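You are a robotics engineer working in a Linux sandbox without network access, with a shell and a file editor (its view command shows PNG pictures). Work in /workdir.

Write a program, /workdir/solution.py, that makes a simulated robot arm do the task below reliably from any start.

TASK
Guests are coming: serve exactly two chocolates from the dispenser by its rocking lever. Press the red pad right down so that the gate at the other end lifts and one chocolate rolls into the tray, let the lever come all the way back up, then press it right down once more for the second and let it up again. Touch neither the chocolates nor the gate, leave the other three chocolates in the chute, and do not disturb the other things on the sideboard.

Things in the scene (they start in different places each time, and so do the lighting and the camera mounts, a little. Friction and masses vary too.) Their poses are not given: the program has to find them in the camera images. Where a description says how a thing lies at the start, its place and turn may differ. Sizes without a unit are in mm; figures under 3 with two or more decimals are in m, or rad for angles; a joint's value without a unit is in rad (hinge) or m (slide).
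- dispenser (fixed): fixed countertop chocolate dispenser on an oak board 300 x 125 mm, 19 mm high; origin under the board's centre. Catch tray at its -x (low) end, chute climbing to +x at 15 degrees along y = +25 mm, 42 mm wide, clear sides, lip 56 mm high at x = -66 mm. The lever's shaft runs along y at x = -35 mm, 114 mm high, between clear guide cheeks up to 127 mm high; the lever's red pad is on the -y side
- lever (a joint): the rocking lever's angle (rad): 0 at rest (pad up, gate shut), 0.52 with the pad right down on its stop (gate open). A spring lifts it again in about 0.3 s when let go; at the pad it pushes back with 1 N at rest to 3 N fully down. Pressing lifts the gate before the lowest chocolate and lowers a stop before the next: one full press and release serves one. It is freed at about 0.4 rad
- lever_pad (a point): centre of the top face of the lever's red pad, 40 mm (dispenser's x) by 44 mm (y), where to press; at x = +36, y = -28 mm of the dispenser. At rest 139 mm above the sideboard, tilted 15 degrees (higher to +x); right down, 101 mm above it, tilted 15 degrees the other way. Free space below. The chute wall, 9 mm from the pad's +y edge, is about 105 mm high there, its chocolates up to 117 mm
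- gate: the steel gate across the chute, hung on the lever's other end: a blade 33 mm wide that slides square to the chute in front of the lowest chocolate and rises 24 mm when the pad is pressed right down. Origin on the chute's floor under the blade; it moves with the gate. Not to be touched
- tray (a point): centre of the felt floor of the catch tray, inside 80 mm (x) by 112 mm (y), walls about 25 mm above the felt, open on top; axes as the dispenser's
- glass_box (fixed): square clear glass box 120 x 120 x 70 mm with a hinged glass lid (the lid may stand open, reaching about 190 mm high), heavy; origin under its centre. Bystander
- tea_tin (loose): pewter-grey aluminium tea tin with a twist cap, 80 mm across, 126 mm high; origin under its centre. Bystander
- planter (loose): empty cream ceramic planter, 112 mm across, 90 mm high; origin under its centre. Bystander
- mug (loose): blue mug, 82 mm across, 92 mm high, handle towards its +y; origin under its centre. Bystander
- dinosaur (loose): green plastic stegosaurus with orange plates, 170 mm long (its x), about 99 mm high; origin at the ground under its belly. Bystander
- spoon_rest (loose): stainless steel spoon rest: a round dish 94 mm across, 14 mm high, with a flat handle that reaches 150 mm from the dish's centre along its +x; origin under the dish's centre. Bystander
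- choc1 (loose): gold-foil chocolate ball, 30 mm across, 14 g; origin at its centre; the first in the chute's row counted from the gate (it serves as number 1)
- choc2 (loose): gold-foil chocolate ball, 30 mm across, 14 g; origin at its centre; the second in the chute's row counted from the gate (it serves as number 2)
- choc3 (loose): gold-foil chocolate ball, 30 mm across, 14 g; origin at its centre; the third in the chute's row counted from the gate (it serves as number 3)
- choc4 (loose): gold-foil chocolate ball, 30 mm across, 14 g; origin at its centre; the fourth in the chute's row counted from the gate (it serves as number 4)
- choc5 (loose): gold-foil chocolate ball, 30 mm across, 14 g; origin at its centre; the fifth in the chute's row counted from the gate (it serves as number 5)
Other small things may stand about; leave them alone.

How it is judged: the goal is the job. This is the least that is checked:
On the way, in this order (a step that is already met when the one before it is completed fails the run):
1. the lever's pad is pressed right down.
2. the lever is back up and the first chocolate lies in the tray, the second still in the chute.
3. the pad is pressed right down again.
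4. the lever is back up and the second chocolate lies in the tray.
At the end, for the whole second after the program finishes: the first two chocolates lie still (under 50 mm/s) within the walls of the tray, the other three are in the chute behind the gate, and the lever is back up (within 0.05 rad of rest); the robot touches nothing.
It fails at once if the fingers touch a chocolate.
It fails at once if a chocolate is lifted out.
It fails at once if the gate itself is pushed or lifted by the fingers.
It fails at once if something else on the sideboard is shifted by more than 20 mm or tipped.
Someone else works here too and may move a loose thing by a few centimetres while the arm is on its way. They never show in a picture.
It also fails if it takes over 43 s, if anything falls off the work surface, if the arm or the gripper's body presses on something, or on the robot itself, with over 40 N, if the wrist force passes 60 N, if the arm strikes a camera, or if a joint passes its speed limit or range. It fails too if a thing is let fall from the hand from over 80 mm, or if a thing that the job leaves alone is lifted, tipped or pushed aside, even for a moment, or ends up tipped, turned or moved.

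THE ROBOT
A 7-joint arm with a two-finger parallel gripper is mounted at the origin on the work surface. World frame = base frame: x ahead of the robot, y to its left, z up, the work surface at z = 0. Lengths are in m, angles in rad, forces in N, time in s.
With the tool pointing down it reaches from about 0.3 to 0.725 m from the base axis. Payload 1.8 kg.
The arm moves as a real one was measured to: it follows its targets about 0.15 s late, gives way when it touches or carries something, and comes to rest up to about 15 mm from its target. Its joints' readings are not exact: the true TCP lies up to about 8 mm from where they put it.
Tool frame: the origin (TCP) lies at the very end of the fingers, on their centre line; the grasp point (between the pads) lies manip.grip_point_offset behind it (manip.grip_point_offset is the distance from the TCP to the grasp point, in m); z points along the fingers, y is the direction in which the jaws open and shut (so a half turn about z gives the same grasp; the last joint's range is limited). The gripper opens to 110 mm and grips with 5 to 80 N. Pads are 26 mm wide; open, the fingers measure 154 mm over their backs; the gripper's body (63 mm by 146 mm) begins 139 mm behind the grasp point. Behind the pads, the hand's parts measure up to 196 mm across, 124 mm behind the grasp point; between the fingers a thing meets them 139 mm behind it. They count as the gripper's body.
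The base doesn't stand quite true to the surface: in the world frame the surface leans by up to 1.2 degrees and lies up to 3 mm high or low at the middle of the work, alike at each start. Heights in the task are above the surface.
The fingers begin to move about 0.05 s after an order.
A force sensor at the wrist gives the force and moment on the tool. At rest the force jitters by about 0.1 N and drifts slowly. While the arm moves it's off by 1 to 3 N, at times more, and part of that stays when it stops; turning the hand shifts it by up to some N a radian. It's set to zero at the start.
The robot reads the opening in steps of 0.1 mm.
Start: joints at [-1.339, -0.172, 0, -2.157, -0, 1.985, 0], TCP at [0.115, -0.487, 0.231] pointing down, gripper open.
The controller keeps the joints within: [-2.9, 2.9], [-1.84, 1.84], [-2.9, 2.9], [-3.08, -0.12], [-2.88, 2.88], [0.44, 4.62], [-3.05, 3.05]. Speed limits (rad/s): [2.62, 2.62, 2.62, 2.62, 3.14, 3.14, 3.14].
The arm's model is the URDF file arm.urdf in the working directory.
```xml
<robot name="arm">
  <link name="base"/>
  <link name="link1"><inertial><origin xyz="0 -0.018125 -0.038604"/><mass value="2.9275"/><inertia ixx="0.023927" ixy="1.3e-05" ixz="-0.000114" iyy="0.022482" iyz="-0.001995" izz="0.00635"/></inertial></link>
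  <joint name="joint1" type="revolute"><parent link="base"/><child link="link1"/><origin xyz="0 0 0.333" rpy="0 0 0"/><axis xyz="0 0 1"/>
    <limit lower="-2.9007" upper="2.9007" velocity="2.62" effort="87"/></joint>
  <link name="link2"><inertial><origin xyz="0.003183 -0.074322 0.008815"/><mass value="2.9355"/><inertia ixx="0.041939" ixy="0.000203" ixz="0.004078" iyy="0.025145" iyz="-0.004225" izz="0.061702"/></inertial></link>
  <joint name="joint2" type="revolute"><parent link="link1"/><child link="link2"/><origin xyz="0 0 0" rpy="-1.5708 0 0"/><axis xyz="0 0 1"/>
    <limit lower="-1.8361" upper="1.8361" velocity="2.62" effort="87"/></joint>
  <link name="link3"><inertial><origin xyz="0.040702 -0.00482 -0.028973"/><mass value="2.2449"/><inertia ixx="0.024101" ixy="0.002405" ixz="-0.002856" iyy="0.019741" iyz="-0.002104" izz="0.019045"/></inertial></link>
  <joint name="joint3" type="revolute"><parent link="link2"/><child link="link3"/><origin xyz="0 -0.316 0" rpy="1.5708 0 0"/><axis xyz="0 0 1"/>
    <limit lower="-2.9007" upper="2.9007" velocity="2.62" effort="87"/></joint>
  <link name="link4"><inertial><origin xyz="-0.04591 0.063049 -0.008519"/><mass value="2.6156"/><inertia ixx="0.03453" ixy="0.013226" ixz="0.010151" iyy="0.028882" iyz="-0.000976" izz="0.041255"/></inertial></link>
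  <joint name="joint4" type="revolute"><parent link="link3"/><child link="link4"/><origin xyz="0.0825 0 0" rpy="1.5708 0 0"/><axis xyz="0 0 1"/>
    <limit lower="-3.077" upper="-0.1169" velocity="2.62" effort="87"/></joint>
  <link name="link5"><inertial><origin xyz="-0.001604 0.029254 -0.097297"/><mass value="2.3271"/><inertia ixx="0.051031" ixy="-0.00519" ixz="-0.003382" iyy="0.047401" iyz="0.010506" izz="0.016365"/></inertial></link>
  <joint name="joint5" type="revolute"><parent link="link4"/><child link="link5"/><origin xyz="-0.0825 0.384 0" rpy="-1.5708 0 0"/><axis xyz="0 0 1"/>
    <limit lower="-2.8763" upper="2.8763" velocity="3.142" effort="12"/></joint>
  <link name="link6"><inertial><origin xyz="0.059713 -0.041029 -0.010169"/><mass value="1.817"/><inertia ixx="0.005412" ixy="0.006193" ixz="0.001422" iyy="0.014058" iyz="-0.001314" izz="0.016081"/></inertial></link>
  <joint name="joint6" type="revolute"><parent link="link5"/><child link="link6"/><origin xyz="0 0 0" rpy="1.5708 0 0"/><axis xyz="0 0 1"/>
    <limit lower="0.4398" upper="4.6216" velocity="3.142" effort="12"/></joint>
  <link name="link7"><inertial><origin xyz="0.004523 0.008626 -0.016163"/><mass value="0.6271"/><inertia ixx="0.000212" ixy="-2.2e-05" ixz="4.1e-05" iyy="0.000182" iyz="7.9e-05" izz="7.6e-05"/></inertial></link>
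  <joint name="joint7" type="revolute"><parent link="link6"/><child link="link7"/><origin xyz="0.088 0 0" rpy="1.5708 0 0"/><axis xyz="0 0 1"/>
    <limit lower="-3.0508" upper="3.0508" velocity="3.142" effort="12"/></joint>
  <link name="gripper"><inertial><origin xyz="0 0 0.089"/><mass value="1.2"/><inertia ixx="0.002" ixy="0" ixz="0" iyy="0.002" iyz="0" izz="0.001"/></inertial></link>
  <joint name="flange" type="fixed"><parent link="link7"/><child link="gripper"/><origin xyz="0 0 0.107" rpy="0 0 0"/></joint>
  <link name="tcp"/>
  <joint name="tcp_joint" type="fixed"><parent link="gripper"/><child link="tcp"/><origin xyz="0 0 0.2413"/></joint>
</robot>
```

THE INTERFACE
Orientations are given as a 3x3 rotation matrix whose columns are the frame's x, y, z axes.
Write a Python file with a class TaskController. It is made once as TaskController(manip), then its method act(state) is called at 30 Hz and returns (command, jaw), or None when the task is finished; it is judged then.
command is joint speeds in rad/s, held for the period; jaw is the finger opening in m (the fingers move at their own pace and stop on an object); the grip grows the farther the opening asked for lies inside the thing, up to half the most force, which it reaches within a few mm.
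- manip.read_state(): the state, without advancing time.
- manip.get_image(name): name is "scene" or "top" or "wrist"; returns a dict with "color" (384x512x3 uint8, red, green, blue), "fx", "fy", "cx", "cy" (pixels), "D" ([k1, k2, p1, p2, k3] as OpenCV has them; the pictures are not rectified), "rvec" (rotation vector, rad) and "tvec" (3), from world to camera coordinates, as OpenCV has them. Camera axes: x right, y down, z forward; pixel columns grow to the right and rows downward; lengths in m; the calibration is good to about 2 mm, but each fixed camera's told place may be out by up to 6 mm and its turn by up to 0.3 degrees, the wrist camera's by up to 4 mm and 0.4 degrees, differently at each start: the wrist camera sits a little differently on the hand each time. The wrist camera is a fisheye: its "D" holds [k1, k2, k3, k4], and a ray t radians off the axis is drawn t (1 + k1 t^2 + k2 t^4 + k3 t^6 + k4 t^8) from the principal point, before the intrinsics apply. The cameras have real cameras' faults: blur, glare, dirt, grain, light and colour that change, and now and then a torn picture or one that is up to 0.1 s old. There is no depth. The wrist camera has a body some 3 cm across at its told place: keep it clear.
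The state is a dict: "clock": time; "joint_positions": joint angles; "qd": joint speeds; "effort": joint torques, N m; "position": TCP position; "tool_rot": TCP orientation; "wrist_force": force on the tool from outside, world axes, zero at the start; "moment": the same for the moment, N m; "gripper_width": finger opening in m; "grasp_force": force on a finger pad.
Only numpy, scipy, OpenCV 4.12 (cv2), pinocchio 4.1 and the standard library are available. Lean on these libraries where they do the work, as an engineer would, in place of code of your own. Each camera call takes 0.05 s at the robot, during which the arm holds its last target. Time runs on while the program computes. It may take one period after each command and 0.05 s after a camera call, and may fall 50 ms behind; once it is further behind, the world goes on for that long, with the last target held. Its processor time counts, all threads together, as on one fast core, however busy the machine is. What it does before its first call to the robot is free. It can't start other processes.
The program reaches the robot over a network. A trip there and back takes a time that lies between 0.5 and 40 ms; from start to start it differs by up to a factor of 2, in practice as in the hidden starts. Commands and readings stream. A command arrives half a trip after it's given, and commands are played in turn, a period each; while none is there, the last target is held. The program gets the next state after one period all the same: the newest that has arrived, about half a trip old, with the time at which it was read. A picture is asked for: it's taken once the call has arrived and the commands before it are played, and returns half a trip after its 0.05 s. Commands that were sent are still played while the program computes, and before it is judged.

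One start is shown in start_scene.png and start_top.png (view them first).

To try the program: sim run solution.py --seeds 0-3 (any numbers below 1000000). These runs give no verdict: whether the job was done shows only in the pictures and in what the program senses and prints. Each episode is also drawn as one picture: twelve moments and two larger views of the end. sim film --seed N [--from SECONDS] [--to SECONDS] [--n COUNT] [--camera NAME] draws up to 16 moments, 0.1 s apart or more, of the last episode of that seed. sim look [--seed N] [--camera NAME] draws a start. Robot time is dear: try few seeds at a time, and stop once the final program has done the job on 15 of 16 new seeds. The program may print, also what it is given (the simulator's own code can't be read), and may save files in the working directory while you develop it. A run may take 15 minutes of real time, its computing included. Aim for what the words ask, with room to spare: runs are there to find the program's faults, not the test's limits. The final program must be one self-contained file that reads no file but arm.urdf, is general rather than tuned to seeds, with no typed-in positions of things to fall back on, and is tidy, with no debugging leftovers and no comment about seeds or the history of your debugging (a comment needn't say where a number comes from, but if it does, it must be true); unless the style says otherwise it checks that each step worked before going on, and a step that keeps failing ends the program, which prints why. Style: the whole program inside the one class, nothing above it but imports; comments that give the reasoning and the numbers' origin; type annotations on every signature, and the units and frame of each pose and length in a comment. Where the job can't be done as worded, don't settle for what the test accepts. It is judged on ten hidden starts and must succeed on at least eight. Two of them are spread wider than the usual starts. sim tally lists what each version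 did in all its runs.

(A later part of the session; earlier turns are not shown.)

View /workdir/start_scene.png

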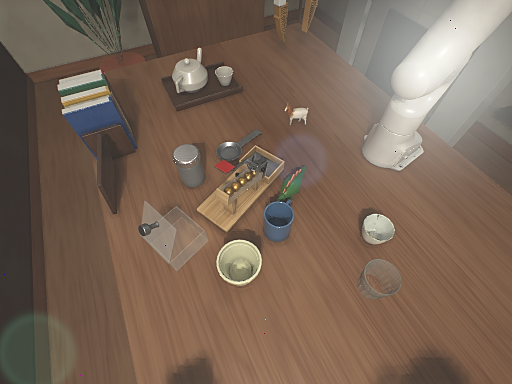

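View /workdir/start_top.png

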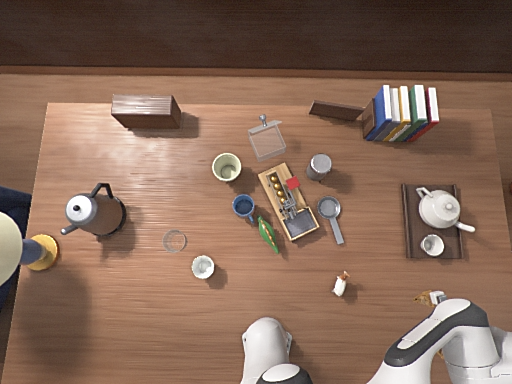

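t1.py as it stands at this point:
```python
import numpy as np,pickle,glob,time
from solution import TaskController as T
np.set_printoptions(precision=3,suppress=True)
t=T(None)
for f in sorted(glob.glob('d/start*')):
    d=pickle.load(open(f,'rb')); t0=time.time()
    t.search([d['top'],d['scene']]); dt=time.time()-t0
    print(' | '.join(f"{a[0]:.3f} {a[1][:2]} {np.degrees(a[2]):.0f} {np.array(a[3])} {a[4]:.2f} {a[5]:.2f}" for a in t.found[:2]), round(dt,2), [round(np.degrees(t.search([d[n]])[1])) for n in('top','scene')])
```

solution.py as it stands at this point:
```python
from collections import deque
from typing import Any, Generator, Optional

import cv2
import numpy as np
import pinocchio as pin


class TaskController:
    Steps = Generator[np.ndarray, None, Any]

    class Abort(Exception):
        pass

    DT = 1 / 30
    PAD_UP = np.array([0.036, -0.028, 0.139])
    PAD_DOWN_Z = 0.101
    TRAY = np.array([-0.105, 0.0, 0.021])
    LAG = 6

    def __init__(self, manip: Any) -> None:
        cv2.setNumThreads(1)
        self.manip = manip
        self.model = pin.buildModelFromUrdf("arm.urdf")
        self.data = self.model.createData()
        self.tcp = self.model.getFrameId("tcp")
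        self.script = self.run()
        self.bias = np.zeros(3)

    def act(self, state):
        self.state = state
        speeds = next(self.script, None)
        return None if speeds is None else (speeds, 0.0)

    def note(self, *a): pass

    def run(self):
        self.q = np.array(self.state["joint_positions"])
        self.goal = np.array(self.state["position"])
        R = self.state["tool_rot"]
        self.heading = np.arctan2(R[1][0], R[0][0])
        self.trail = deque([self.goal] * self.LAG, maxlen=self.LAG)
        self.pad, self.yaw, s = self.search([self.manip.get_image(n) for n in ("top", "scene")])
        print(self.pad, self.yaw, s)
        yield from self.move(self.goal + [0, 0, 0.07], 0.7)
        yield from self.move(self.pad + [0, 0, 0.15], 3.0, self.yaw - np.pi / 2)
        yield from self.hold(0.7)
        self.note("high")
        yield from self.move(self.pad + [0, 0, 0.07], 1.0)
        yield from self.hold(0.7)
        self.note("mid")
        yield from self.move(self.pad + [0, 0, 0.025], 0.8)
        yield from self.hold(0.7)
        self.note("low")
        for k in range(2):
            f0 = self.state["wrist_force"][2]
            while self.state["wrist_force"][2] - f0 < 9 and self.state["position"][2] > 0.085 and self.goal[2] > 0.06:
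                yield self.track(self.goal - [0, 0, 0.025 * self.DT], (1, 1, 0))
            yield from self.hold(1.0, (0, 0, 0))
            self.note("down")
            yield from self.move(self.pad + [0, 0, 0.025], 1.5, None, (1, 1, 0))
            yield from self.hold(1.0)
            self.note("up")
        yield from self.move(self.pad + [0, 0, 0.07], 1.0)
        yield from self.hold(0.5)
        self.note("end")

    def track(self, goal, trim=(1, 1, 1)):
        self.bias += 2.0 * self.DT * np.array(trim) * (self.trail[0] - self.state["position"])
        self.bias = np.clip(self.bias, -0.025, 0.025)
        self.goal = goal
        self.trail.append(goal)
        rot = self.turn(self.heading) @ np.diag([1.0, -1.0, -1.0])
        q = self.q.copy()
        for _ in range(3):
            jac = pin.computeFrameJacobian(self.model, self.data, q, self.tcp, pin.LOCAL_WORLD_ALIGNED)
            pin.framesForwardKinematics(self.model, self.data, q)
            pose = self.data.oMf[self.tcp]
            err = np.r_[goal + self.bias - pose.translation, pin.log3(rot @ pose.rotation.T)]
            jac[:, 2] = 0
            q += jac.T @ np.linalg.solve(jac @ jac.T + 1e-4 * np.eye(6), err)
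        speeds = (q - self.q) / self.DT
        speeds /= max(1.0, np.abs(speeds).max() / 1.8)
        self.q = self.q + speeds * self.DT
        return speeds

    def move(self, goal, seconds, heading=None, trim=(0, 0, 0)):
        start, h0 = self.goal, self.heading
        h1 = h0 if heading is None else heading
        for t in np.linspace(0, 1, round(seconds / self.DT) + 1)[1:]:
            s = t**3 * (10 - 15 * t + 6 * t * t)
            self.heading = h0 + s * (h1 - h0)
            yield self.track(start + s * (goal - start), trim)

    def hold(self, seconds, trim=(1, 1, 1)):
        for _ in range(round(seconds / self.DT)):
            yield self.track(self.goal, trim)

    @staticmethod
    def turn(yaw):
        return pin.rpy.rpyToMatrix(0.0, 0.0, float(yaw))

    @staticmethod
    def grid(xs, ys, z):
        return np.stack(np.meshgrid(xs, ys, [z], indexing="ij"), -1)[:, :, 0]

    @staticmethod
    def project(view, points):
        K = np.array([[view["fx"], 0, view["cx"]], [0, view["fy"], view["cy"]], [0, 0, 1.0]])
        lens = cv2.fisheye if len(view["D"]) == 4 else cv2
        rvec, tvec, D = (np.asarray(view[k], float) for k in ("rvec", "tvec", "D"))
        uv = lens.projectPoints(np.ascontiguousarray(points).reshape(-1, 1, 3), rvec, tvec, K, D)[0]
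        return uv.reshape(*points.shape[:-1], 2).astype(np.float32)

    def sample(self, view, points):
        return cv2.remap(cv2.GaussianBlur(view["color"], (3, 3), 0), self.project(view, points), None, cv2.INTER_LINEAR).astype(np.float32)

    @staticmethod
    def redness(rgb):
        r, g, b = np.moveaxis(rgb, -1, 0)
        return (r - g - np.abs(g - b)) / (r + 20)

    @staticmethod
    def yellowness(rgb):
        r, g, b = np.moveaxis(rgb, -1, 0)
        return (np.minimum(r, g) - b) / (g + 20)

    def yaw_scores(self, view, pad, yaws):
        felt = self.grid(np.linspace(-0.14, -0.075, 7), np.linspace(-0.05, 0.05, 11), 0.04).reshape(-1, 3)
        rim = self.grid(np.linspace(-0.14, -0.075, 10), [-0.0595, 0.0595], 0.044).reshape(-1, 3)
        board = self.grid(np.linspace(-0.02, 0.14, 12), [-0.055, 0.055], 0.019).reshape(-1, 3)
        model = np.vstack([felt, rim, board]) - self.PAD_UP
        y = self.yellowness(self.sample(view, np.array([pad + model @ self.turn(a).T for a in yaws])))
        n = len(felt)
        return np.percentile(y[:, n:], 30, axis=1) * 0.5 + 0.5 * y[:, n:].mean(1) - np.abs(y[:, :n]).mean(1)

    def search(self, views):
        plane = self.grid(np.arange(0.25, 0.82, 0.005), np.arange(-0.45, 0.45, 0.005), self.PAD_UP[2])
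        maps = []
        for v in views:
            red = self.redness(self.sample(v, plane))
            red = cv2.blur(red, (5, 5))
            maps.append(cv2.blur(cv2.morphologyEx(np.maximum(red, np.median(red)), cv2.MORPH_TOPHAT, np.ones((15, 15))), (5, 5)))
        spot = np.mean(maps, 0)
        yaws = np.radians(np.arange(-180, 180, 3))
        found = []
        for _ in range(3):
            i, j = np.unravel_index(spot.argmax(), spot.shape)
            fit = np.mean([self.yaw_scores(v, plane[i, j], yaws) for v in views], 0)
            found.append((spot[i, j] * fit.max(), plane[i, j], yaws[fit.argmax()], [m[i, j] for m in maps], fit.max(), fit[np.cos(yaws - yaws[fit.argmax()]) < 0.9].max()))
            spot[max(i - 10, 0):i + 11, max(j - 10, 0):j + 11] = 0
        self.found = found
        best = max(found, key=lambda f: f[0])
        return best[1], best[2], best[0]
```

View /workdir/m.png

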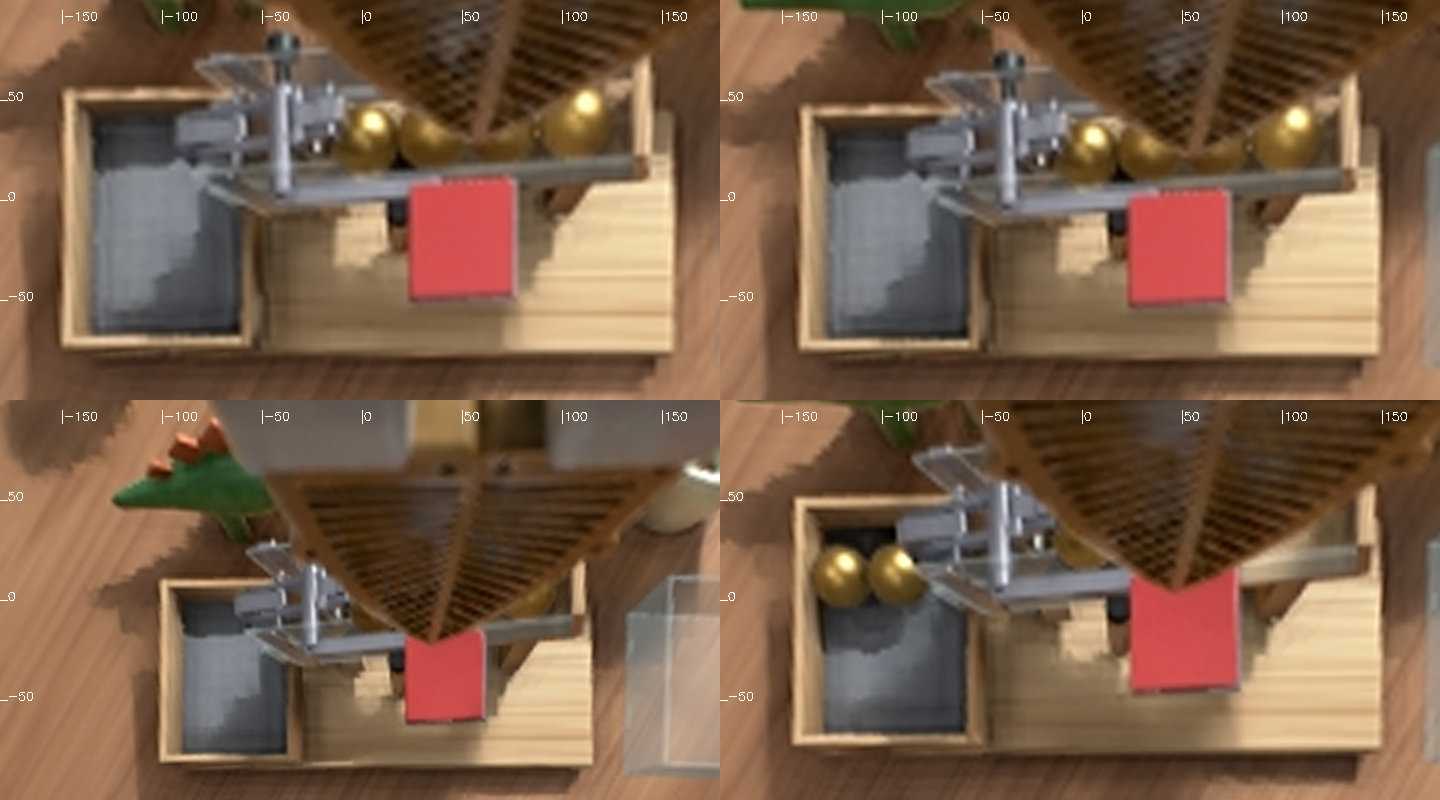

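```bash
cd /workdir; python3 - <<'E'
s=open('solution.py').read()
a=s.index('    def yaw_scores'); b=s.index('    def search')
s=s[:a]+'''    def yaw_scores(self, view, pad, yaws):
        felt = self.grid(np.linspace(-0.032, 0.022, 6), np.linspace(-0.048, 0.048, 9), 0.02).reshape(-1, 3) + self.TRAY
        sides = self.grid(np.linspace(-0.04, 0.03, 8), [-0.059, 0.059], 0.025).reshape(-1, 3) + self.TRAY
        end = self.grid([-0.043], np.linspace(-0.055, 0.055, 12), 0.025).reshape(-1, 3) + self.TRAY
        board = self.grid(np.linspace(-0.03, 0.14, 13), [-0.055, 0.055], 0.019).reshape(-1, 3)
        model = np.vstack([felt, sides, end, board]) - self.PAD_UP
        oak = (np.arange(len(model)) >= len(felt)).astype(float)
        oak = (oak - oak.mean()) / oak.std()
        uv = self.project(view, np.array([pad + model @ self.turn(a).T for a in yaws]))
        rgb = cv2.GaussianBlur(view["color"], (3, 3), 0).astype(np.float32)
        cues = cv2.merge([rgb[..., 1], rgb[..., 0] + rgb[..., 1] - 2 * rgb[..., 2]])
        scores = []
        for shift in itertools.product((-2, 0, 2), repeat=2):
            seen = cv2.remap(cues, uv + np.float32(shift), None, cv2.INTER_LINEAR)
            scores.append((oak @ seen / len(oak) / (seen.std(1) + 5)).mean(1))
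        return np.max(scores, 0)

    def find_pad(self, view):
        span = np.arange(-0.06, 0.0605, 0.001)
        face = self.turn(self.yaw) @ pin.rpy.rpyToMatrix(0.0, -np.radians(15), 0.0)
        plane = self.pad + self.grid(span, span, 0.0) @ face.T
        red = cv2.blur(self.redness(self.sample(view, plane)), (3, 3))
        mask = red > np.mean(np.percentile(red, [70, 95]))
        mask = cv2.morphologyEx(mask.astype(np.uint8), cv2.MORPH_OPEN, np.ones((7, 7)))
        count, labels, stats, _ = cv2.connectedComponentsWithStats(mask)
        if count < 2:
            return None
        blob = 1 + stats[1:, cv2.CC_STAT_AREA].argmax()
        print('pad', stats[blob], np.percentile(red, [70, 95]))
        return plane[labels == blob].mean(0)

    def place(self, p):
        return self.pad + (np.asarray(p) - self.PAD_UP) @ self.turn(self.yaw).T

'''+s[b:]
s=s.replace('from collections','import itertools\nfrom collections').replace('-0.105, 0.0, 0.021','-0.098, 0.0, 0.021')
a=s.index('        yield from self.move(self.pad + [0, 0, 0.15]'); b=s.index('        self.goal = goal\n')
s=s[:a]+'''        yield from self.move(self.place([0.02, 0.047, 0.25]), 3.0, self.yaw - np.pi / 2)
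        yield from self.hold(0.7)
        self.note("high")
        view = self.manip.get_image("wrist")
        self.pad = self.find_pad(view)
        self.pad[2] = 0.139
        yaws = np.radians(np.arange(-180, 180, 1))
        fit = self.yaw_scores(view, self.pad, yaws)
        self.yaw = yaws[fit.argmax()]
        print(self.pad, self.yaw, fit.max())
        survey = self.place([-0.10, 0.075, 0.22])
        yield from self.move(survey, 1.0, self.yaw - np.pi / 2)
        yield from self.hold(0.5)
        self.note("count")
        for k in range(2):
            yield from self.move(self.pad + [0, 0, 0.06], 1.1)
            yield from self.move(self.pad + [0, 0, 0.02], 0.7, None, (1, 1, 0))
            yield from self.hold(0.7)
            f0 = self.state["wrist_force"][2]
            while self.state["wrist_force"][2] - f0 < 9 and self.state["position"][2] > 0.085 and self.goal[2] > 0.06:
                yield self.track(self.goal - [0, 0, 0.025 * self.DT], (1, 1, 0))
            yield from self.hold(1.0, (0, 0, 0))
            self.note("down")
            yield from self.move(self.pad + [0, 0, 0.06], 1.8, None, (1, 1, 0))
            yield from self.move(survey, 1.1)
            yield from self.hold(0.5)
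            self.note("count")

    def track(self, goal, trim=(1, 1, 1)):
        self.bias += 3.0 * self.DT * np.array(trim) * (self.trail[0] - self.state["position"])
        self.bias = np.clip(self.bias, -0.025, 0.025)
'''+s[b:]
open('solution.py','w').write(s)
E
python3 t1.py
```

```text
0.280 [ 0.545 -0.005] 69 [0.338 0.452] 0.71 0.60 | 0.011 [ 0.81 -0.31] 114 [0.02  0.036] 0.40 0.36 0.07 [69, 69]
0.263 [0.6 0. ] 27 [0.28  0.473] 0.70 0.29 | 0.022 [ 0.475 -0.395] 96 [0.    0.114] 0.38 0.33 0.06 [27, 24]
0.294 [ 0.515 -0.135] 30 [0.357 0.457] 0.72 0.47 | 0.027 [ 0.815 -0.37 ] 123 [0.051 0.088] 0.39 0.37 0.06 [30, 30]
0.347 [ 0.585 -0.08 ] 51 [0.416 0.486] 0.77 0.35 | 0.039 [0.51  0.035] -84 [0.057 0.071] 0.60 0.23 0.06 [51, 51]
0.294 [0.6 0.1] 30 [0.385 0.493] 0.67 0.35 | 0.020 [ 0.815 -0.365] 141 [0.036 0.078] 0.35 0.31 0.06 [30, 30]
0.333 [0.565 0.09 ] 39 [0.34  0.507] 0.79 0.52 | 0.038 [ 0.815 -0.305] 108 [0.008 0.15 ] 0.48 0.37 0.05 [39, 39]
0.283 [ 0.51  -0.095] 45 [0.416 0.459] 0.65 0.32 | 0.021 [ 0.395 -0.39 ] 30 [0.056 0.059] 0.37 0.35 0.06 [45, 45]
0.307 [0.56 0.09] 63 [0.389 0.466] 0.72 0.34 | 0.024 [ 0.81 -0.38] 165 [0.068 0.057] 0.39 0.34 0.06 [60, 63]
0.266 [0.55  0.055] 36 [0.365 0.438] 0.66 0.40 | 0.021 [ 0.815 -0.38 ] 165 [0.051 0.068] 0.35 0.28 0.06 [36, 36]
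0.276 [ 0.53  -0.155] 63 [0.4   0.406] 0.69 0.28 | 0.058 [ 0.815 -0.365] 132 [0.186 0.105] 0.40 0.33 0.06 [60, 63]
0.289 [ 0.6  -0.07] 33 [0.354 0.468] 0.70 0.45 | 0.023 [ 0.815 -0.37 ] 156 [0.045 0.081] 0.36 0.32 0.06 [33, 33]
0.259 [ 0.565 -0.11 ] 27 [0.288 0.485] 0.67 0.33 | 0.019 [ 0.815 -0.37 ] 144 [0.069 0.055] 0.31 0.30 0.06 [27, 27]
```

```bash
cd /workdir; mkdir -p old; mv d/run* old; cat solution.py dbg_tail.py > dbg.py; sim run dbg.py --seeds 8-11; cat > v4.py <<'E'
import numpy as np,cv2,pickle,glob,sys
from solution import TaskController as T
t=T(None)
rows=[]
for f in sorted(glob.glob('d/run*'))[-int(sys.argv[1]):]:
  d=pickle.load(open(f,'rb')); o=[]
  for tag,st,vs in d['ims']:
    v=vs['wrist']
    if tag=='down': o.append(cv2.resize(v['color'][180:240,215:260,::-1],(150,200),interpolation=cv2.INTER_CUBIC)); continue
    if tag!='count': continue
    g=t.grid(np.arange(-.18,.2,.001)[:380],np.arange(.1,-.1,-.001),.036).transpose(1,0,2)
    P=d['pad']+(g-t.PAD_UP)@t.turn(d['yaw']).T
    o.append(cv2.remap(v['color'][...,::-1].copy(),t.project(v,P),None,cv2.INTER_CUBIC))
  rows.append(np.hstack(o))
cv2.imwrite('m.png',np.vstack(rows))
E
python3 v4.py 4
```

View /workdir/m.png

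```text
seed 8: ran (28.06 s)
  peaks (forces smoothed over 0.04 s; joint_speed as a share of its limit): {'wrist_N': 10.48, 'joint_speed': 0.47}
  printed:
    [0.56  0.09  0.139] 1.0995574287564276 0.3070880877110742
    pad [  35   40   47   42 1849] [0.12908417 0.48636365]
    [0.56269185 0.0899318  0.139     ] 1.0995574287564276 0.7441996598016618
    d/run_1799188766103038308.pkl
seed 9: ran (28.19 s)
  peaks (forces smoothed over 0.04 s; joint_speed as a share of its limit): {'wrist_N': 10.93, 'joint_speed': 0.28}
  printed:
    [ 0.53  -0.155  0.139] 1.0995574287564276 0.2763500021098456
    pad [  31   31   45   39 1716] [0.10162555 0.44336128]
    [ 0.5321802  -0.16690369  0.139     ] 1.117010721276371 0.6392423874658602
    d/run_1799188766326035910.pkl
seed 10: ran (28.09 s)
  peaks (forces smoothed over 0.04 s; joint_speed as a share of its limit): {'wrist_N': 12.17, 'joint_speed': 0.36}
  printed:
    [ 0.6   -0.07   0.139] 0.5759586531581288 0.2890358201467948
    pad [  27   46   45   41 1790] [0.11228458 0.47763947]
    [ 0.61083985 -0.07631832  0.139     ] 0.5934119456780721 0.7472460608862167
    d/run_1799188766839337875.pkl
seed 11: ran (28.22 s)
  peaks (forces smoothed over 0.04 s; joint_speed as a share of its limit): {'wrist_N': 13.27, 'joint_speed': 0.37}
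  printed:
    [ 0.565 -0.11   0.139] 0.47123889803846897 0.25919702280810947
    pad [  34   43   46   39 1716] [0.04781792 0.46177402]
    [ 0.56855397 -0.11254373  0.139     ] 0.4886921905584123 0.7290213623255891
    d/run_1799188766573455369.pkl
seed 8 drawn, picture: /workdir/pics/film_17_8.png
seed 9 drawn, picture: /workdir/pics/film_17_9.png
seed 10 drawn, picture: /workdir/pics/film_17_10.png
seed 11 drawn, picture: /workdir/pics/film_17_11.png
4 run
```

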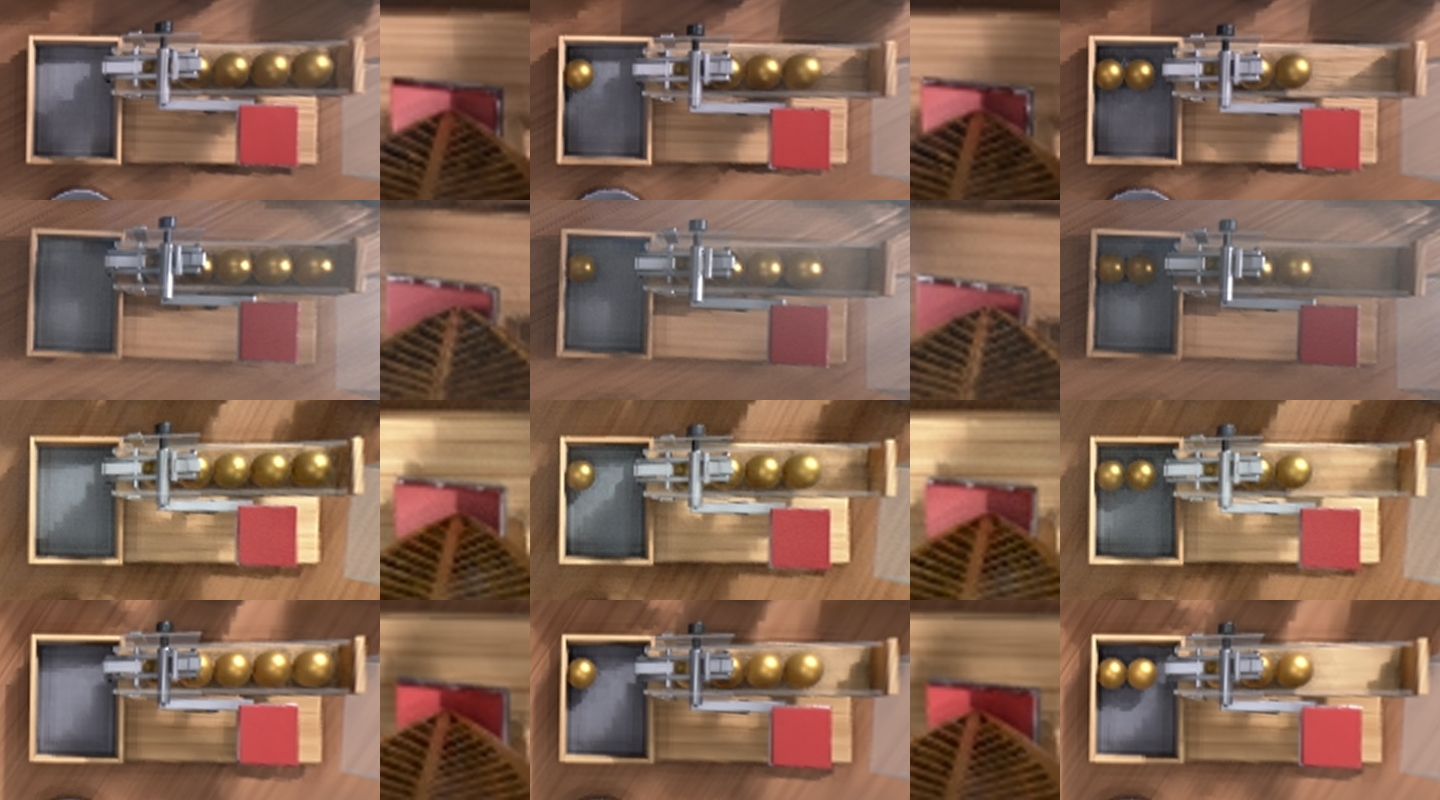

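```bash
cd /workdir; cat > solution.py <<'E'
import itertools
from collections import deque
from typing import Any, Generator, Optional, Sequence

import cv2
import numpy as np
import pinocchio as pin


class TaskController:
    """Serves two chocolates by pressing the dispenser's pad with the shut fingertips.

    The fixed cameras find the dispenser roughly and the wrist camera then finds the pad relative
    to the hand, which cancels most of the arm's own error. The lever's stop is found by force.
    After each press the hand rises, counts the chocolates in the tray and checks the lever is up.

    Units: m, rad, N, s. Frames: "world" is the robot's base frame; "dispenser" has its origin
    under the board's centre, x towards the chute's high end and z up.
    """

    Steps = Generator[np.ndarray, None, Any]  # yields joint speeds (rad/s), one set per period
    View = dict[str, Any]  # a picture with its calibration, as manip.get_image returns it

    class Abort(Exception):
        """A step kept failing; the message says which."""

    # The dispenser (m, dispenser frame; angles in rad), from the task's description.
    PAD_UP = np.array([0.036, -0.028, 0.139])  # the pad's centre at rest
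    PAD_DOWN_Z = 0.101  # its height on the stop
    PAD_AREA = 0.040 * 0.044  # m^2
    SLOPE = np.radians(15)  # of the chute, and of the pad at rest
    # Measured in rectified wrist pictures (m, dispenser frame); heights from the description.
    RIM = np.array([-0.098, 0.0, 0.045])  # the tray's centre, level with the top of its walls
    RIM_HALF = np.array([0.043, 0.059])  # from there to the middle of the walls, along x and y
    LAST_IN_ROW = np.array([0.084, 0.025, 0.112])  # the fifth chocolate's centre at the start

    # TCP places for the wrist camera (m, dispenser frame). The camera rides 75 mm to the -y side
    # of the fingers, so these put it over the pad or the tray; all clear the 190 mm glass lid.
    # The spare tray places shift the tray in the picture, in case of dirt or glare on the lens.
    PAD_LOOK = (0.02, 0.047, 0.23)
    TRAY_LOOKS = ((-0.10, 0.075, 0.22), (-0.14, 0.045, 0.22), (-0.07, 0.11, 0.22))
    TRAVEL_Z = 0.30  # m, world: TCP height for setting out across the sideboard

    # Pressing.
    PRESS_SPEED = 0.025  # m/s: slow enough that the arm's lag adds only a few N at the stop
    PUSH_FORCE = 8.5  # N: the spring's 3 N and the sensor's 3 N of error cannot add up to this
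    HELD_FORCE = 6.0  # N: twice the spring, so with the arm at rest the pad is still on its stop
    SIDE_FORCE = 12.0  # N: more than friction on the pad explains
    HEIGHT_SLACK = 0.017  # m: 8 mm of arm error, 3 mm of surface height, 6 mm for its lean
    DWELL = 1.0  # s on the stop; a ball rolls the 45 mm or so to the lip in about 0.25 s

    # Timing and tracking.
    DT = 1 / 30  # s, the control period
    LAG = 6  # periods by which the readings trail the targets: 0.15 s plus the network
    TRIM_GAIN = 3.0  # 1/s: as fast as an integrator can be with that lag and not ring
    MAX_SPEED = 1.8  # rad/s, about 70 % of the lowest joint speed limit
    LAST_PRESS = 31.0  # s: a press with its check takes about 10 s of the 43 s allowed
    WANTED = 2

    def __init__(self, manip: Any) -> None:
        cv2.setNumThreads(1)  # all threads are charged, so more of them gain nothing
        self.manip = manip
        self.model = pin.buildModelFromUrdf("arm.urdf")
        self.data = self.model.createData()
        self.tcp = self.model.getFrameId("tcp")
        self.state = manip.read_state()

        self.q = np.array(self.state["joint_positions"])  # rad: the joint targets sent so far
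        self.goal = np.array(self.state["position"])  # m, world: where the TCP should be
        tool_x = np.array(self.state["tool_rot"])[:, 0]
        self.heading = np.arctan2(tool_x[1], tool_x[0])  # rad, world: wanted turn of tool x
        self.trail = deque([self.goal] * self.LAG, maxlen=self.LAG)  # the latest goals
        self.bias = np.zeros(3)  # m, world: added to the goal to make up for joint friction

        self.pad: np.ndarray  # m, world: the pad's centre at rest, once found
        self.yaw: float  # rad, world: the dispenser's turn about z, once found
        self.pad_at_rest: dict[str, np.ndarray] = {}  # m, world: the pad as each camera sees it
        self.script = self.run()

    def act(self, state: dict[str, Any]) -> Optional[tuple[np.ndarray, float]]:
        """One control period. The jaws stay shut: together the fingertips make one blunt edge."""
        self.state = state
        speeds = next(self.script, None)
        return None if speeds is None else (speeds, 0.0)

    # ---------------------------------------------------------------- the job

    def run(self) -> Steps:
        """The whole job. Every Abort is raised with the hand clear of the dispenser."""
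        try:
            yield from self.find_dispenser()
            yield from self.move(np.r_[self.goal[:2], self.TRAVEL_Z], 0.7)
            yield from self.move(self.to_world(self.PAD_LOOK), 3.0, self.press_heading())
            yield from self.measure_dispenser()
            yield from self.serve()
            print("Done: two chocolates lie in the tray and the lever is up.")
        except self.Abort as reason:
            print(f"Stopped: {reason}.")

    def find_dispenser(self) -> Steps:
        """Sets pad and yaw to about 10 mm and 3 degrees from the fixed cameras."""
        for _ in range(4):
            pad, yaw, score = self.search([self.manip.get_image(n) for n in ("top", "scene")])
            if score > 0.10:  # the dispenser scores about 0.3, other reddish things up to 0.06
                self.pad, self.yaw = pad, yaw
                return
            yield from self.hold(0.3)
        raise self.Abort("the fixed cameras do not show the dispenser")

    def measure_dispenser(self) -> Steps:
        """Refines pad and yaw from above, where an error in height hardly shifts the pad."""
        yaws = np.radians(np.arange(-180, 180, 1.5))
        earlier = []
        for _ in range(6):
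            yield from self.hold(0.2 if earlier else 0.6)
            view = self.manip.get_image("wrist")
            pad = self.find_pad(view)
            if pad is None:
                continue
            pad[2] = self.PAD_UP[2]
            fit = self.yaw_scores(view, pad, yaws)
            # Two pictures must agree to 3 mm, since one may be torn. A true fit is about 0.7.
            if fit.max() > 0.4 and any(np.linalg.norm(pad - p) < 0.003 for p in earlier):
                self.pad, self.yaw = pad, yaws[fit.argmax()]
                return
            earlier.append(pad)
        raise self.Abort("the wrist camera does not show the pad where the fixed cameras put it")

    def serve(self) -> Steps:
        """Presses until two chocolates are served, never risking a third."""
        before = yield from self.look_before_pressing()
        served = 0
        fault = "the earlier steps took too long"
        while served < self.WANTED:
            if self.state["clock"] > self.LAST_PRESS:
                raise self.Abort(f"{served} served and no time for another press; {fault}")
            fault = yield from self.press()
            if fault:
                print(f"Press for chocolate {served + 1}: {fault}.")
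            count, after = yield from self.inspect(served + 1)
            if count == served + 1:
                served, before, fault = count, after, "the earlier steps took too long"
            elif count != served or not self.row_unchanged(before, after, served):
                # A press is repeated only if tray and chute both say that nothing came out.
                raise self.Abort(f"the tray shows {count} chocolates instead of {served + 1}")
            elif fault:
                yield from self.move(self.to_world(self.PAD_LOOK), 0.9)
                yield from self.measure_dispenser()
            else:
                fault = "a full press served nothing"

    def look_before_pressing(self) -> Steps:
        """Checks the tray is empty, notes how the pad looks at rest; returns the wrist view."""
        for place in self.TRAY_LOOKS:
            views = yield from self.look_from(place)
            if self.count_in_tray(views["wrist"]) != 0:
                continue
            for name, view in views.items():
                first, second = self.find_pad(view), self.find_pad(self.manip.get_image(name))
                if first is None or second is None or np.linalg.norm(first - second) > 0.002:
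                    continue  # hidden or torn: no use as a reference
                self.pad_at_rest[name] = (first + second) / 2
            if self.pad_at_rest:
                return views["wrist"]
        raise self.Abort("an empty tray and the pad at rest could not be seen")

    def press(self) -> Steps:
        """Presses the pad onto its stop and lets it up. Returns what went wrong, or None."""
        # The pad swings 3 mm along the dispenser's +x on its way down; aim between the two ends.
        aim = self.to_world(self.PAD_UP + [0.002, 0.0, 0.0])  # m, world
        above = aim + [0.0, 0.0, 0.06]
        # Coming straight down loads the joints' friction the way the press will, so the sideways
        # error it causes is trimmed out before the fingers touch.
        yield from self.move(above, 1.1)
        yield from self.move(aim + [0.0, 0.0, 0.025], 0.7, trim=(1, 1, 0))
        yield from self.hold(0.4, trim=(1, 1, 0))
        readings = []
        for _ in range(8):  # the sensor's offset changes with each move, so zero it here
            yield self.track(self.goal, (1, 1, 0))
            readings.append(self.state["wrist_force"])
        fault = yield from self.push_to_stop(np.mean(readings, axis=0))
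        # Rising more slowly than the spring lets the gate shut gently.
        yield from self.move(above, 1.8, trim=(1, 1, 0))
        return fault

    def push_to_stop(self, zero: np.ndarray) -> Steps:
        """Sinks until the stop has pushed back for DWELL. zero: force when free (N, world)."""
        held = 0.0
        for _ in range(round(5.5 / self.DT)):  # 63 mm of travel and the dwell need about 4 s
            force = self.state["wrist_force"] - zero
            over_stop = self.state["position"][2] - self.PAD_DOWN_Z  # m
            if np.linalg.norm(force[:2]) > self.SIDE_FORCE:
                return "the fingers were pushed sideways"
            if over_stop < -self.HEIGHT_SLACK:
                return "the fingers passed the stop's height without meeting it"
            on_stop = force[2] > (self.HELD_FORCE if held else self.PUSH_FORCE)
            held = held + self.DT if on_stop else 0.0
            if held >= self.DWELL:
                return "the fingers were held up too high" if over_stop > self.HEIGHT_SLACK else None
            if on_stop:
                yield self.track(self.goal, (0, 0, 0))
            else:
                yield self.track(self.goal - [0.0, 0.0, self.PRESS_SPEED * self.DT], (1, 1, 0))
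        return "the pad did not settle on its stop"

    def inspect(self, expected: int) -> Steps:
        """Checks the lever is up; returns the tray's count and the wrist view it came from."""
        lever_up = False
        for place in self.TRAY_LOOKS:
            views = yield from self.look_from(place)
            lever_up = lever_up or self.lever_is_up(views)
            count = self.count_in_tray(views["wrist"])
            if (lever_up and count == expected) or self.state["clock"] > 40.5:  # a look takes 2 s
                break
        if not lever_up:
            raise self.Abort("the lever is not seen back up")
        if count is None:
            raise self.Abort("the tray cannot be made out")
        return count, views["wrist"]

    def look_from(self, place: Sequence[float]) -> Steps:
        """Takes the TCP to place (m, dispenser frame); returns the views by camera name."""
        yield from self.move(self.to_world(place), 1.1, self.press_heading())
        yield from self.hold(0.4)  # the arm's lag, plus the 0.1 s a picture may be old
        return {name: self.manip.get_image(name) for name in ("scene", "wrist")}

    # ---------------------------------------------------------------- motion

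    def press_heading(self) -> float:
        """Turn of tool x (rad, world) that lays the fingertips' edge along the lever's shaft.

        The pad can then rock under the edge, and the fingers widen along the chute, not over it.
        """
        bearing = np.arctan2(self.pad[1], self.pad[0])
        twist = (self.yaw - np.pi / 2 - bearing + np.pi) % (2 * np.pi) - np.pi
        return bearing + np.clip(twist, -2.6, 2.6)  # the last joint ends at 3.05 rad

    def move(self, goal: np.ndarray, seconds: float, heading: Optional[float] = None,
             trim: Sequence[int] = (0, 0, 0)) -> Steps:
        """Minimum-jerk move to goal (m, world) and heading (rad, world), in an arc round the base."""
        ends = ((self.goal, self.heading), (goal, self.heading if heading is None else heading))
        first, last = (np.array([np.hypot(x, y), np.arctan2(y, x), z, h]) for (x, y, z), h in ends)
        for t in np.linspace(0, 1, round(seconds / self.DT) + 1)[1:]:
            share = t**3 * (10 - 15 * t + 6 * t**2)
            radius, bearing, z, self.heading = first + share * (last - first)
            yield self.track(self.turn(bearing) @ [radius, 0.0, z], trim)

    def hold(self, seconds: float, trim: Sequence[int] = (1, 1, 1)) -> Steps:
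        """Stays at the present goal."""
        for _ in range(round(seconds / self.DT)):
            yield self.track(self.goal, trim)

    def track(self, goal: np.ndarray, trim: Sequence[int]) -> np.ndarray:
        """Joint speeds (rad/s) that take the TCP, pointing down, to goal (m, world).

        trim flags the world axes along which the arm's tracking error is integrated away.
        """
        miss = (self.trail[0] - self.state["position"]) * trim
        # The arm rests up to 15 mm off; the limit keeps the integrator from winding up.
        self.bias = np.clip(self.bias + self.TRIM_GAIN * self.DT * miss, -0.025, 0.025)
        self.goal = goal
        self.trail.append(goal)
        rotation = self.turn(self.heading) @ np.diag([1.0, -1.0, -1.0])
        q = self.q.copy()
        for _ in range(3):  # damped Newton steps from the last target
            jac = pin.computeFrameJacobian(self.model, self.data, q, self.tcp,
                                           pin.LOCAL_WORLD_ALIGNED)
            jac[:, 2] = 0.0  # joint 3 is spare; left alone it keeps the elbow upright
            pin.framesForwardKinematics(self.model, self.data, q)
            pose = self.data.oMf[self.tcp]
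            error = np.r_[goal + self.bias - pose.translation, pin.log3(rotation @ pose.rotation.T)]
            q += jac.T @ np.linalg.solve(jac @ jac.T + 1e-4 * np.eye(6), error)
        q = np.clip(q, self.model.lowerPositionLimit + 0.05, self.model.upperPositionLimit - 0.05)
        speeds = (q - self.q) / self.DT
        speeds /= max(1.0, np.abs(speeds).max() / self.MAX_SPEED)
        self.q = self.q + speeds * self.DT
        return speeds

    # ---------------------------------------------------------------- vision

    def search(self, views: Sequence[View]) -> tuple[np.ndarray, float, float]:
        """The likeliest pad centre (m, world), the dispenser's turn (rad, world) and a score.

        The views are laid onto the level plane at the pad's height, over the arm's reach ahead.
        A candidate is a pad-sized red spot there; the one with a tray and board beside it wins.
        """
        plane = self.grid(np.arange(0.25, 0.82, 0.005), np.arange(-0.45, 0.45, 0.005), self.PAD_UP[2])
        spots = np.zeros(plane.shape[:2])
        for view in views:
            red = cv2.blur(self.redness(self.sample(view, plane)), (5, 5))
            red = np.maximum(red, np.median(red))  # bare wood between grey things is no red spot
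            spot = cv2.morphologyEx(red, cv2.MORPH_TOPHAT, np.ones((15, 15)))  # under 75 mm wide
            spots += cv2.blur(spot, (5, 5)) / len(views)
        yaws = np.radians(np.arange(-180, 180, 3))
        candidates = []
        for _ in range(3):
            i, j = np.unravel_index(spots.argmax(), spots.shape)
            fit = np.mean([self.yaw_scores(view, plane[i, j], yaws) for view in views], axis=0)
            candidates.append((plane[i, j], yaws[fit.argmax()], spots[i, j] * fit.max()))
            spots[np.linalg.norm(plane - plane[i, j], axis=-1) < 0.06] = 0.0
        return max(candidates, key=lambda candidate: candidate[2])

    def yaw_scores(self, view: View, pad: np.ndarray, yaws: np.ndarray) -> np.ndarray:
        """How well (-1..1) a dispenser with its pad at pad (m, world) fits at each turn (rad).

        It correlates the picture with a pattern: dark grey felt, bright yellowish rim and board.
        """
        half_x, half_y = self.RIM_HALF
        felt, *oak = (part.reshape(-1, 3) for part in (  # m, dispenser frame
            self.RIM + self.grid(np.linspace(-0.032, 0.022, 6), np.linspace(-0.048, 0.048, 9), -0.005),
            self.RIM + self.grid(np.linspace(-0.04, 0.03, 8), [-half_y, half_y], 0.0),
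            self.RIM + self.grid([-half_x], np.linspace(-0.055, 0.055, 12), 0.0),
            self.grid(np.linspace(-0.03, 0.14, 13), [-0.055, 0.055], 0.019)))
        points = np.vstack([felt, *oak]) - self.PAD_UP
        pattern = (np.arange(len(points)) >= len(felt)).astype(float)
        pattern = (pattern - pattern.mean()) / pattern.std() / len(points)
        pixels = self.project(view, np.array([pad + points @ self.turn(yaw).T for yaw in yaws]))
        r, g, b = cv2.split(cv2.GaussianBlur(view["color"], (3, 3), 0).astype(np.float32))
        cues = cv2.merge([g, r + g - 2 * b])
        scores = []
        for shift in itertools.product((-2, 0, 2), repeat=2):  # pixels of calibration error
            seen = cv2.remap(cues, pixels + np.float32(shift), None, cv2.INTER_LINEAR)
            # 5 grey levels are added to the spread so that faint wood grain cannot score.
            scores.append((pattern @ seen / (seen.std(axis=1) + 5)).mean(axis=1))
        return np.max(scores, axis=0)

    def find_pad(self, view: View) -> Optional[np.ndarray]:
        """Centre (m, world) of the red patch on the resting pad's plane, if it has the pad's size."""
        span = np.arange(-60, 61) * 0.001  # 1 mm cells
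        face = pin.rpy.rpyToMatrix(0.0, -self.SLOPE, self.yaw)
        plane = self.pad + self.grid(span, span, 0.0) @ face.T
        red = cv2.blur(self.redness(self.sample(view, plane)), (3, 3))
        # The pad fills 12 % of the window: the 95th percentile is pad, the 70th its surroundings.
        mask = (red > np.percentile(red, [70, 95]).mean()).astype(np.uint8)
        mask = cv2.morphologyEx(mask, cv2.MORPH_OPEN, np.ones((9, 9)))
        count, labels, stats, _ = cv2.connectedComponentsWithStats(mask)
        if count < 2:
            return None
        blob = 1 + stats[1:, cv2.CC_STAT_AREA].argmax()
        if not 0.7 < stats[blob, cv2.CC_STAT_AREA] * 1e-6 / self.PAD_AREA < 1.35:
            return None
        return plane[labels == blob].mean(axis=0)

    def lever_is_up(self, views: dict[str, View]) -> bool:
        """Whether the pad is seen within 3 mm of where it was seen at rest.

        The scene camera looks from the side, where that is roughly 0.06 rad of the lever. The
        wrist camera looks along the pad's path and is far coarser, so it only stands in.
        """
        for name in ("scene", "wrist"):
            pad = self.find_pad(views[name]) if name in self.pad_at_rest else None
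            if pad is not None:
                return bool(np.linalg.norm(pad - self.pad_at_rest[name]) < 0.003)
        return False

    def count_in_tray(self, view: View) -> Optional[int]:
        """Chocolates in the tray in a wrist view from above it; None if the tray is not seen."""
        cells = self.grid(np.arange(-62, 63) * 0.001, np.arange(-78, 79) * 0.001, 0.0)  # m, from RIM
        warm = self.warmth(self.sample(view, self.to_world(self.RIM + cells)))
        # Centre on the oak rim first (12 mm of play), lest it be taken for gold.
        cells = cells[12:-12, 12:-12, :2]
        inset = (self.RIM_HALF - np.abs(cells)).min(axis=-1)  # m, inwards from the walls' middle
        match = cv2.matchTemplate(warm, np.float32(inset < 0.003), cv2.TM_CCOEFF_NORMED)
        i, j = np.unravel_index(match.argmax(), match.shape)
        warm = warm[i:i + inset.shape[0], j:j + inset.shape[1]]
        felt, oak = np.median(warm[inset > 0.006]), np.median(warm[np.abs(inset) < 0.002])
        if match[i, j] < 0.35 or oak - felt < 0.03:
            return None
        # On a scale from felt (0) to oak (1), haze and colour casts cancel. Opening with a 15 mm
        # disc, half a chocolate's width, leaves only blobs that are warm all the way across.
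        gold = cv2.blur((warm - felt) / (oak - felt), (5, 5)) * (inset > 0.004)
        disc = cv2.getStructuringElement(cv2.MORPH_ELLIPSE, (15, 15))
        gold = cv2.blur(cv2.morphologyEx(np.minimum(gold, 1), cv2.MORPH_OPEN, disc), (21, 21))
        gold[inset < 0.014] = 0.0  # a chocolate's centre lies 18 mm inside the walls' middle
        count = 0
        while gold.max() > 0.35:
            centre = cells[np.unravel_index(gold.argmax(), gold.shape)]
            gold[np.linalg.norm(cells - centre, axis=-1) < 0.025] = 0.0  # the next is 30 mm off
            count += 1
        return count

    def row_unchanged(self, before: View, after: View, served: int) -> bool:
        """Whether the last chocolate of the chute's row is still where it was before a press."""
        along = pin.rpy.rpyToMatrix(0.0, -self.SLOPE, 0.0)
        span = np.arange(-26, 27) * 0.001  # a chocolate with its outline, and 8 mm of play
        patch = self.LAST_IN_ROW + self.grid(span - 0.030 * served, span, 0.0) @ along.T
        old, new = (self.sample(view, self.to_world(patch)) for view in (before, after))
        return bool(cv2.matchTemplate(new, old[8:-8, 8:-8], cv2.TM_CCOEFF_NORMED).max() > 0.8)

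    def sample(self, view: View, points: np.ndarray) -> np.ndarray:
        """The colours (0..255), grain smoothed, seen at a 2-D array of points (m, world)."""
        smooth = cv2.GaussianBlur(view["color"], (3, 3), 0)
        return np.float32(cv2.remap(smooth, self.project(view, points), None, cv2.INTER_LINEAR))

    @staticmethod
    def project(view: View, points: np.ndarray) -> np.ndarray:
        """Pixels (column, row) of points (m, world)."""
        matrix = np.array([[view["fx"], 0, view["cx"]], [0, view["fy"], view["cy"]], [0, 0, 1.0]])
        rvec, tvec, distortion = (np.asarray(view[key], float) for key in ("rvec", "tvec", "D"))
        lens = cv2.fisheye if len(distortion) == 4 else cv2
        flat = np.ascontiguousarray(points).reshape(-1, 1, 3)
        pixels = lens.projectPoints(flat, rvec, tvec, matrix, distortion)[0]
        return pixels.reshape(*points.shape[:-1], 2).astype(np.float32)

    @staticmethod
    def redness(rgb: np.ndarray) -> np.ndarray:
        """High for pure red, low for wood, gold and orange. The 20 damps grain in dark places."""
        r, g, b = cv2.split(rgb)
        return (r - g - np.abs(g - b)) / (r + 20)

    @staticmethod
    def warmth(rgb: np.ndarray) -> np.ndarray:
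        """High for gold and oak, about zero for felt and steel, whether lit or shaded."""
        r, _, b = cv2.split(rgb)
        return (r - b) / (r + b + 20)

    # ---------------------------------------------------------------- geometry

    def to_world(self, points: Any) -> np.ndarray:
        """Points (m) from the dispenser frame into the world frame."""
        return self.pad + (np.asarray(points) - self.PAD_UP) @ self.turn(self.yaw).T

    @staticmethod
    def turn(yaw: float) -> np.ndarray:
        """Rotation by yaw (rad) about z."""
        return pin.rpy.rpyToMatrix(0.0, 0.0, float(yaw))

    @staticmethod
    def grid(xs: Sequence[float], ys: Sequence[float], z: float) -> np.ndarray:
        """A level grid of points (m, in the caller's frame), indexed [x, y]."""
        return np.stack(np.meshgrid(xs, ys, [z], indexing="ij"), axis=-1)[:, :, 0]
E
cat > t2.py <<'E'
import numpy as np,pickle,glob,time,cv2,sys
np.set_printoptions(precision=2,suppress=True,linewidth=200)
src=open('solution.py').read()
src=src.replace("        count = 0\n","        count = 0; self.pk=[match.max(),oak-felt]\n").replace("            centre = cells[","            self.pk.append(gold.max())\n            centre = cells[").replace("        return count\n","        self.pk.append(gold.max())\n        return count\n")
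src=src.replace("bool(cv2.matchTemplate(new, old[8:-8, 8:-8], cv2.TM_CCOEFF_NORMED).max() > 0.8)","cv2.matchTemplate(new, old[8:-8, 8:-8], cv2.TM_CCOEFF_NORMED).max()")
exec(src)
rng=np.random.default_rng(0)
for f in sorted(glob.glob('d/run*'))[-int(sys.argv[1]):]:
    d=pickle.load(open(f,'rb'))
    class M: read_state=staticmethod(lambda:d['ims'][0][1])
    t=TaskController(M); t.pad,t.yaw=d['pad'],d['yaw']
    V=[i[2] for i in d['ims'] if i[0]=='count']
    print(f[-10:],*[f"{t.count_in_tray(v['wrist'])} {np.array(t.pk)}" for v in V])
    def deg(v):
        v=dict(v); v['color']=np.clip(cv2.GaussianBlur(v['color'],(0,0),1.2)*.6+60+rng.normal(0,7,v['color'].shape),0,255).astype('u1'); return v
    print('   degraded',*[f"{t.count_in_tray(deg(v['wrist']))} {np.array(t.pk)}" for v in V])
    W=[v['wrist'] for v in V]
    sh={n:[t.find_pad(v[n]) for v in V] for n in('scene','wrist')}
    L=d['log']; low=L[:,9]<.146
    print('   row chg',np.array([t.row_unchanged(W[0],W[1],0),t.row_unchanged(W[1],W[2],1)]),'same',np.array([t.row_unchanged(W[0],W[1],1),t.row_unchanged(W[0],W[1],2)]),
      {n:[None if p is None or s[0] is None else round(float(np.linalg.norm(p-s[0]))*1e3,1) for p in s[1:]] for n,s in sh.items()},'zmin %.1f lat %.1f Fxy %.1f'%(L[:,9].min()*1e3,1e3*np.linalg.norm(L[low,1:3]-L[low,7:9],axis=1).max(),np.linalg.norm(L[low,10:12],axis=1).max()))
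E
python3 t2.py 4
```

```text
038308.pkl 0 [0.88 0.2  0.1 ] 1 [0.66 0.2  1.   0.09] 2 [0.49 0.19 1.   1.   0.12]
   degraded 0 [0.86 0.11 0.06] 1 [0.69 0.11 1.   0.  ] 2 [0.53 0.1  1.   1.   0.07]
   row chg [0.42 0.6 ] same [0.94 0.99] {'scene': [0.0, 0.2], 'wrist': [0.1, 0.1]} zmin 105.3 lat 5.8 Fxy 2.9
035910.pkl 0 [0.88 0.19 0.04] 1 [0.71 0.18 1.   0.07] 2 [0.6  0.18 1.   0.99 0.1 ]
   degraded 0 [0.84 0.09 0.  ] 1 [0.72 0.09 0.99 0.06] 2 [0.62 0.08 0.99 0.95 0.  ]
   row chg [0.43 0.6 ] same [0.97 0.98] {'scene': [0.2, 0.2], 'wrist': [0.4, 0.3]} zmin 106.1 lat 6.9 Fxy 3.0
455369.pkl 0 [0.86 0.23 0.12] 1 [0.72 0.23 0.99 0.2 ] 2 [0.58 0.23 0.99 0.99 0.13]
   degraded 0 [0.85 0.13 0.05] 1 [0.73 0.12 1.   0.09] 2 [0.59 0.11 1.   1.   0.07]
   row chg [0.56 0.68] same [0.87 0.99] {'scene': [0.0, 0.0], 'wrist': [0.6, 0.5]} zmin 105.3 lat 4.8 Fxy 2.6
337875.pkl 0 [0.87 0.23 0.05] 1 [0.67 0.25 0.99 0.17] 3 [0.51 0.24 0.99 0.98 0.41 0.1 ]
   degraded 0 [0.86 0.13 0.04] 1 [0.69 0.13 1.   0.05] 2 [0.51 0.11 1.   1.   0.14]
   row chg [0.67 0.63] same [0.86 0.98] {'scene': [0.1, 0.1], 'wrist': [0.4, 0.2]} zmin 104.7 lat 5.7 Fxy 2.8
```

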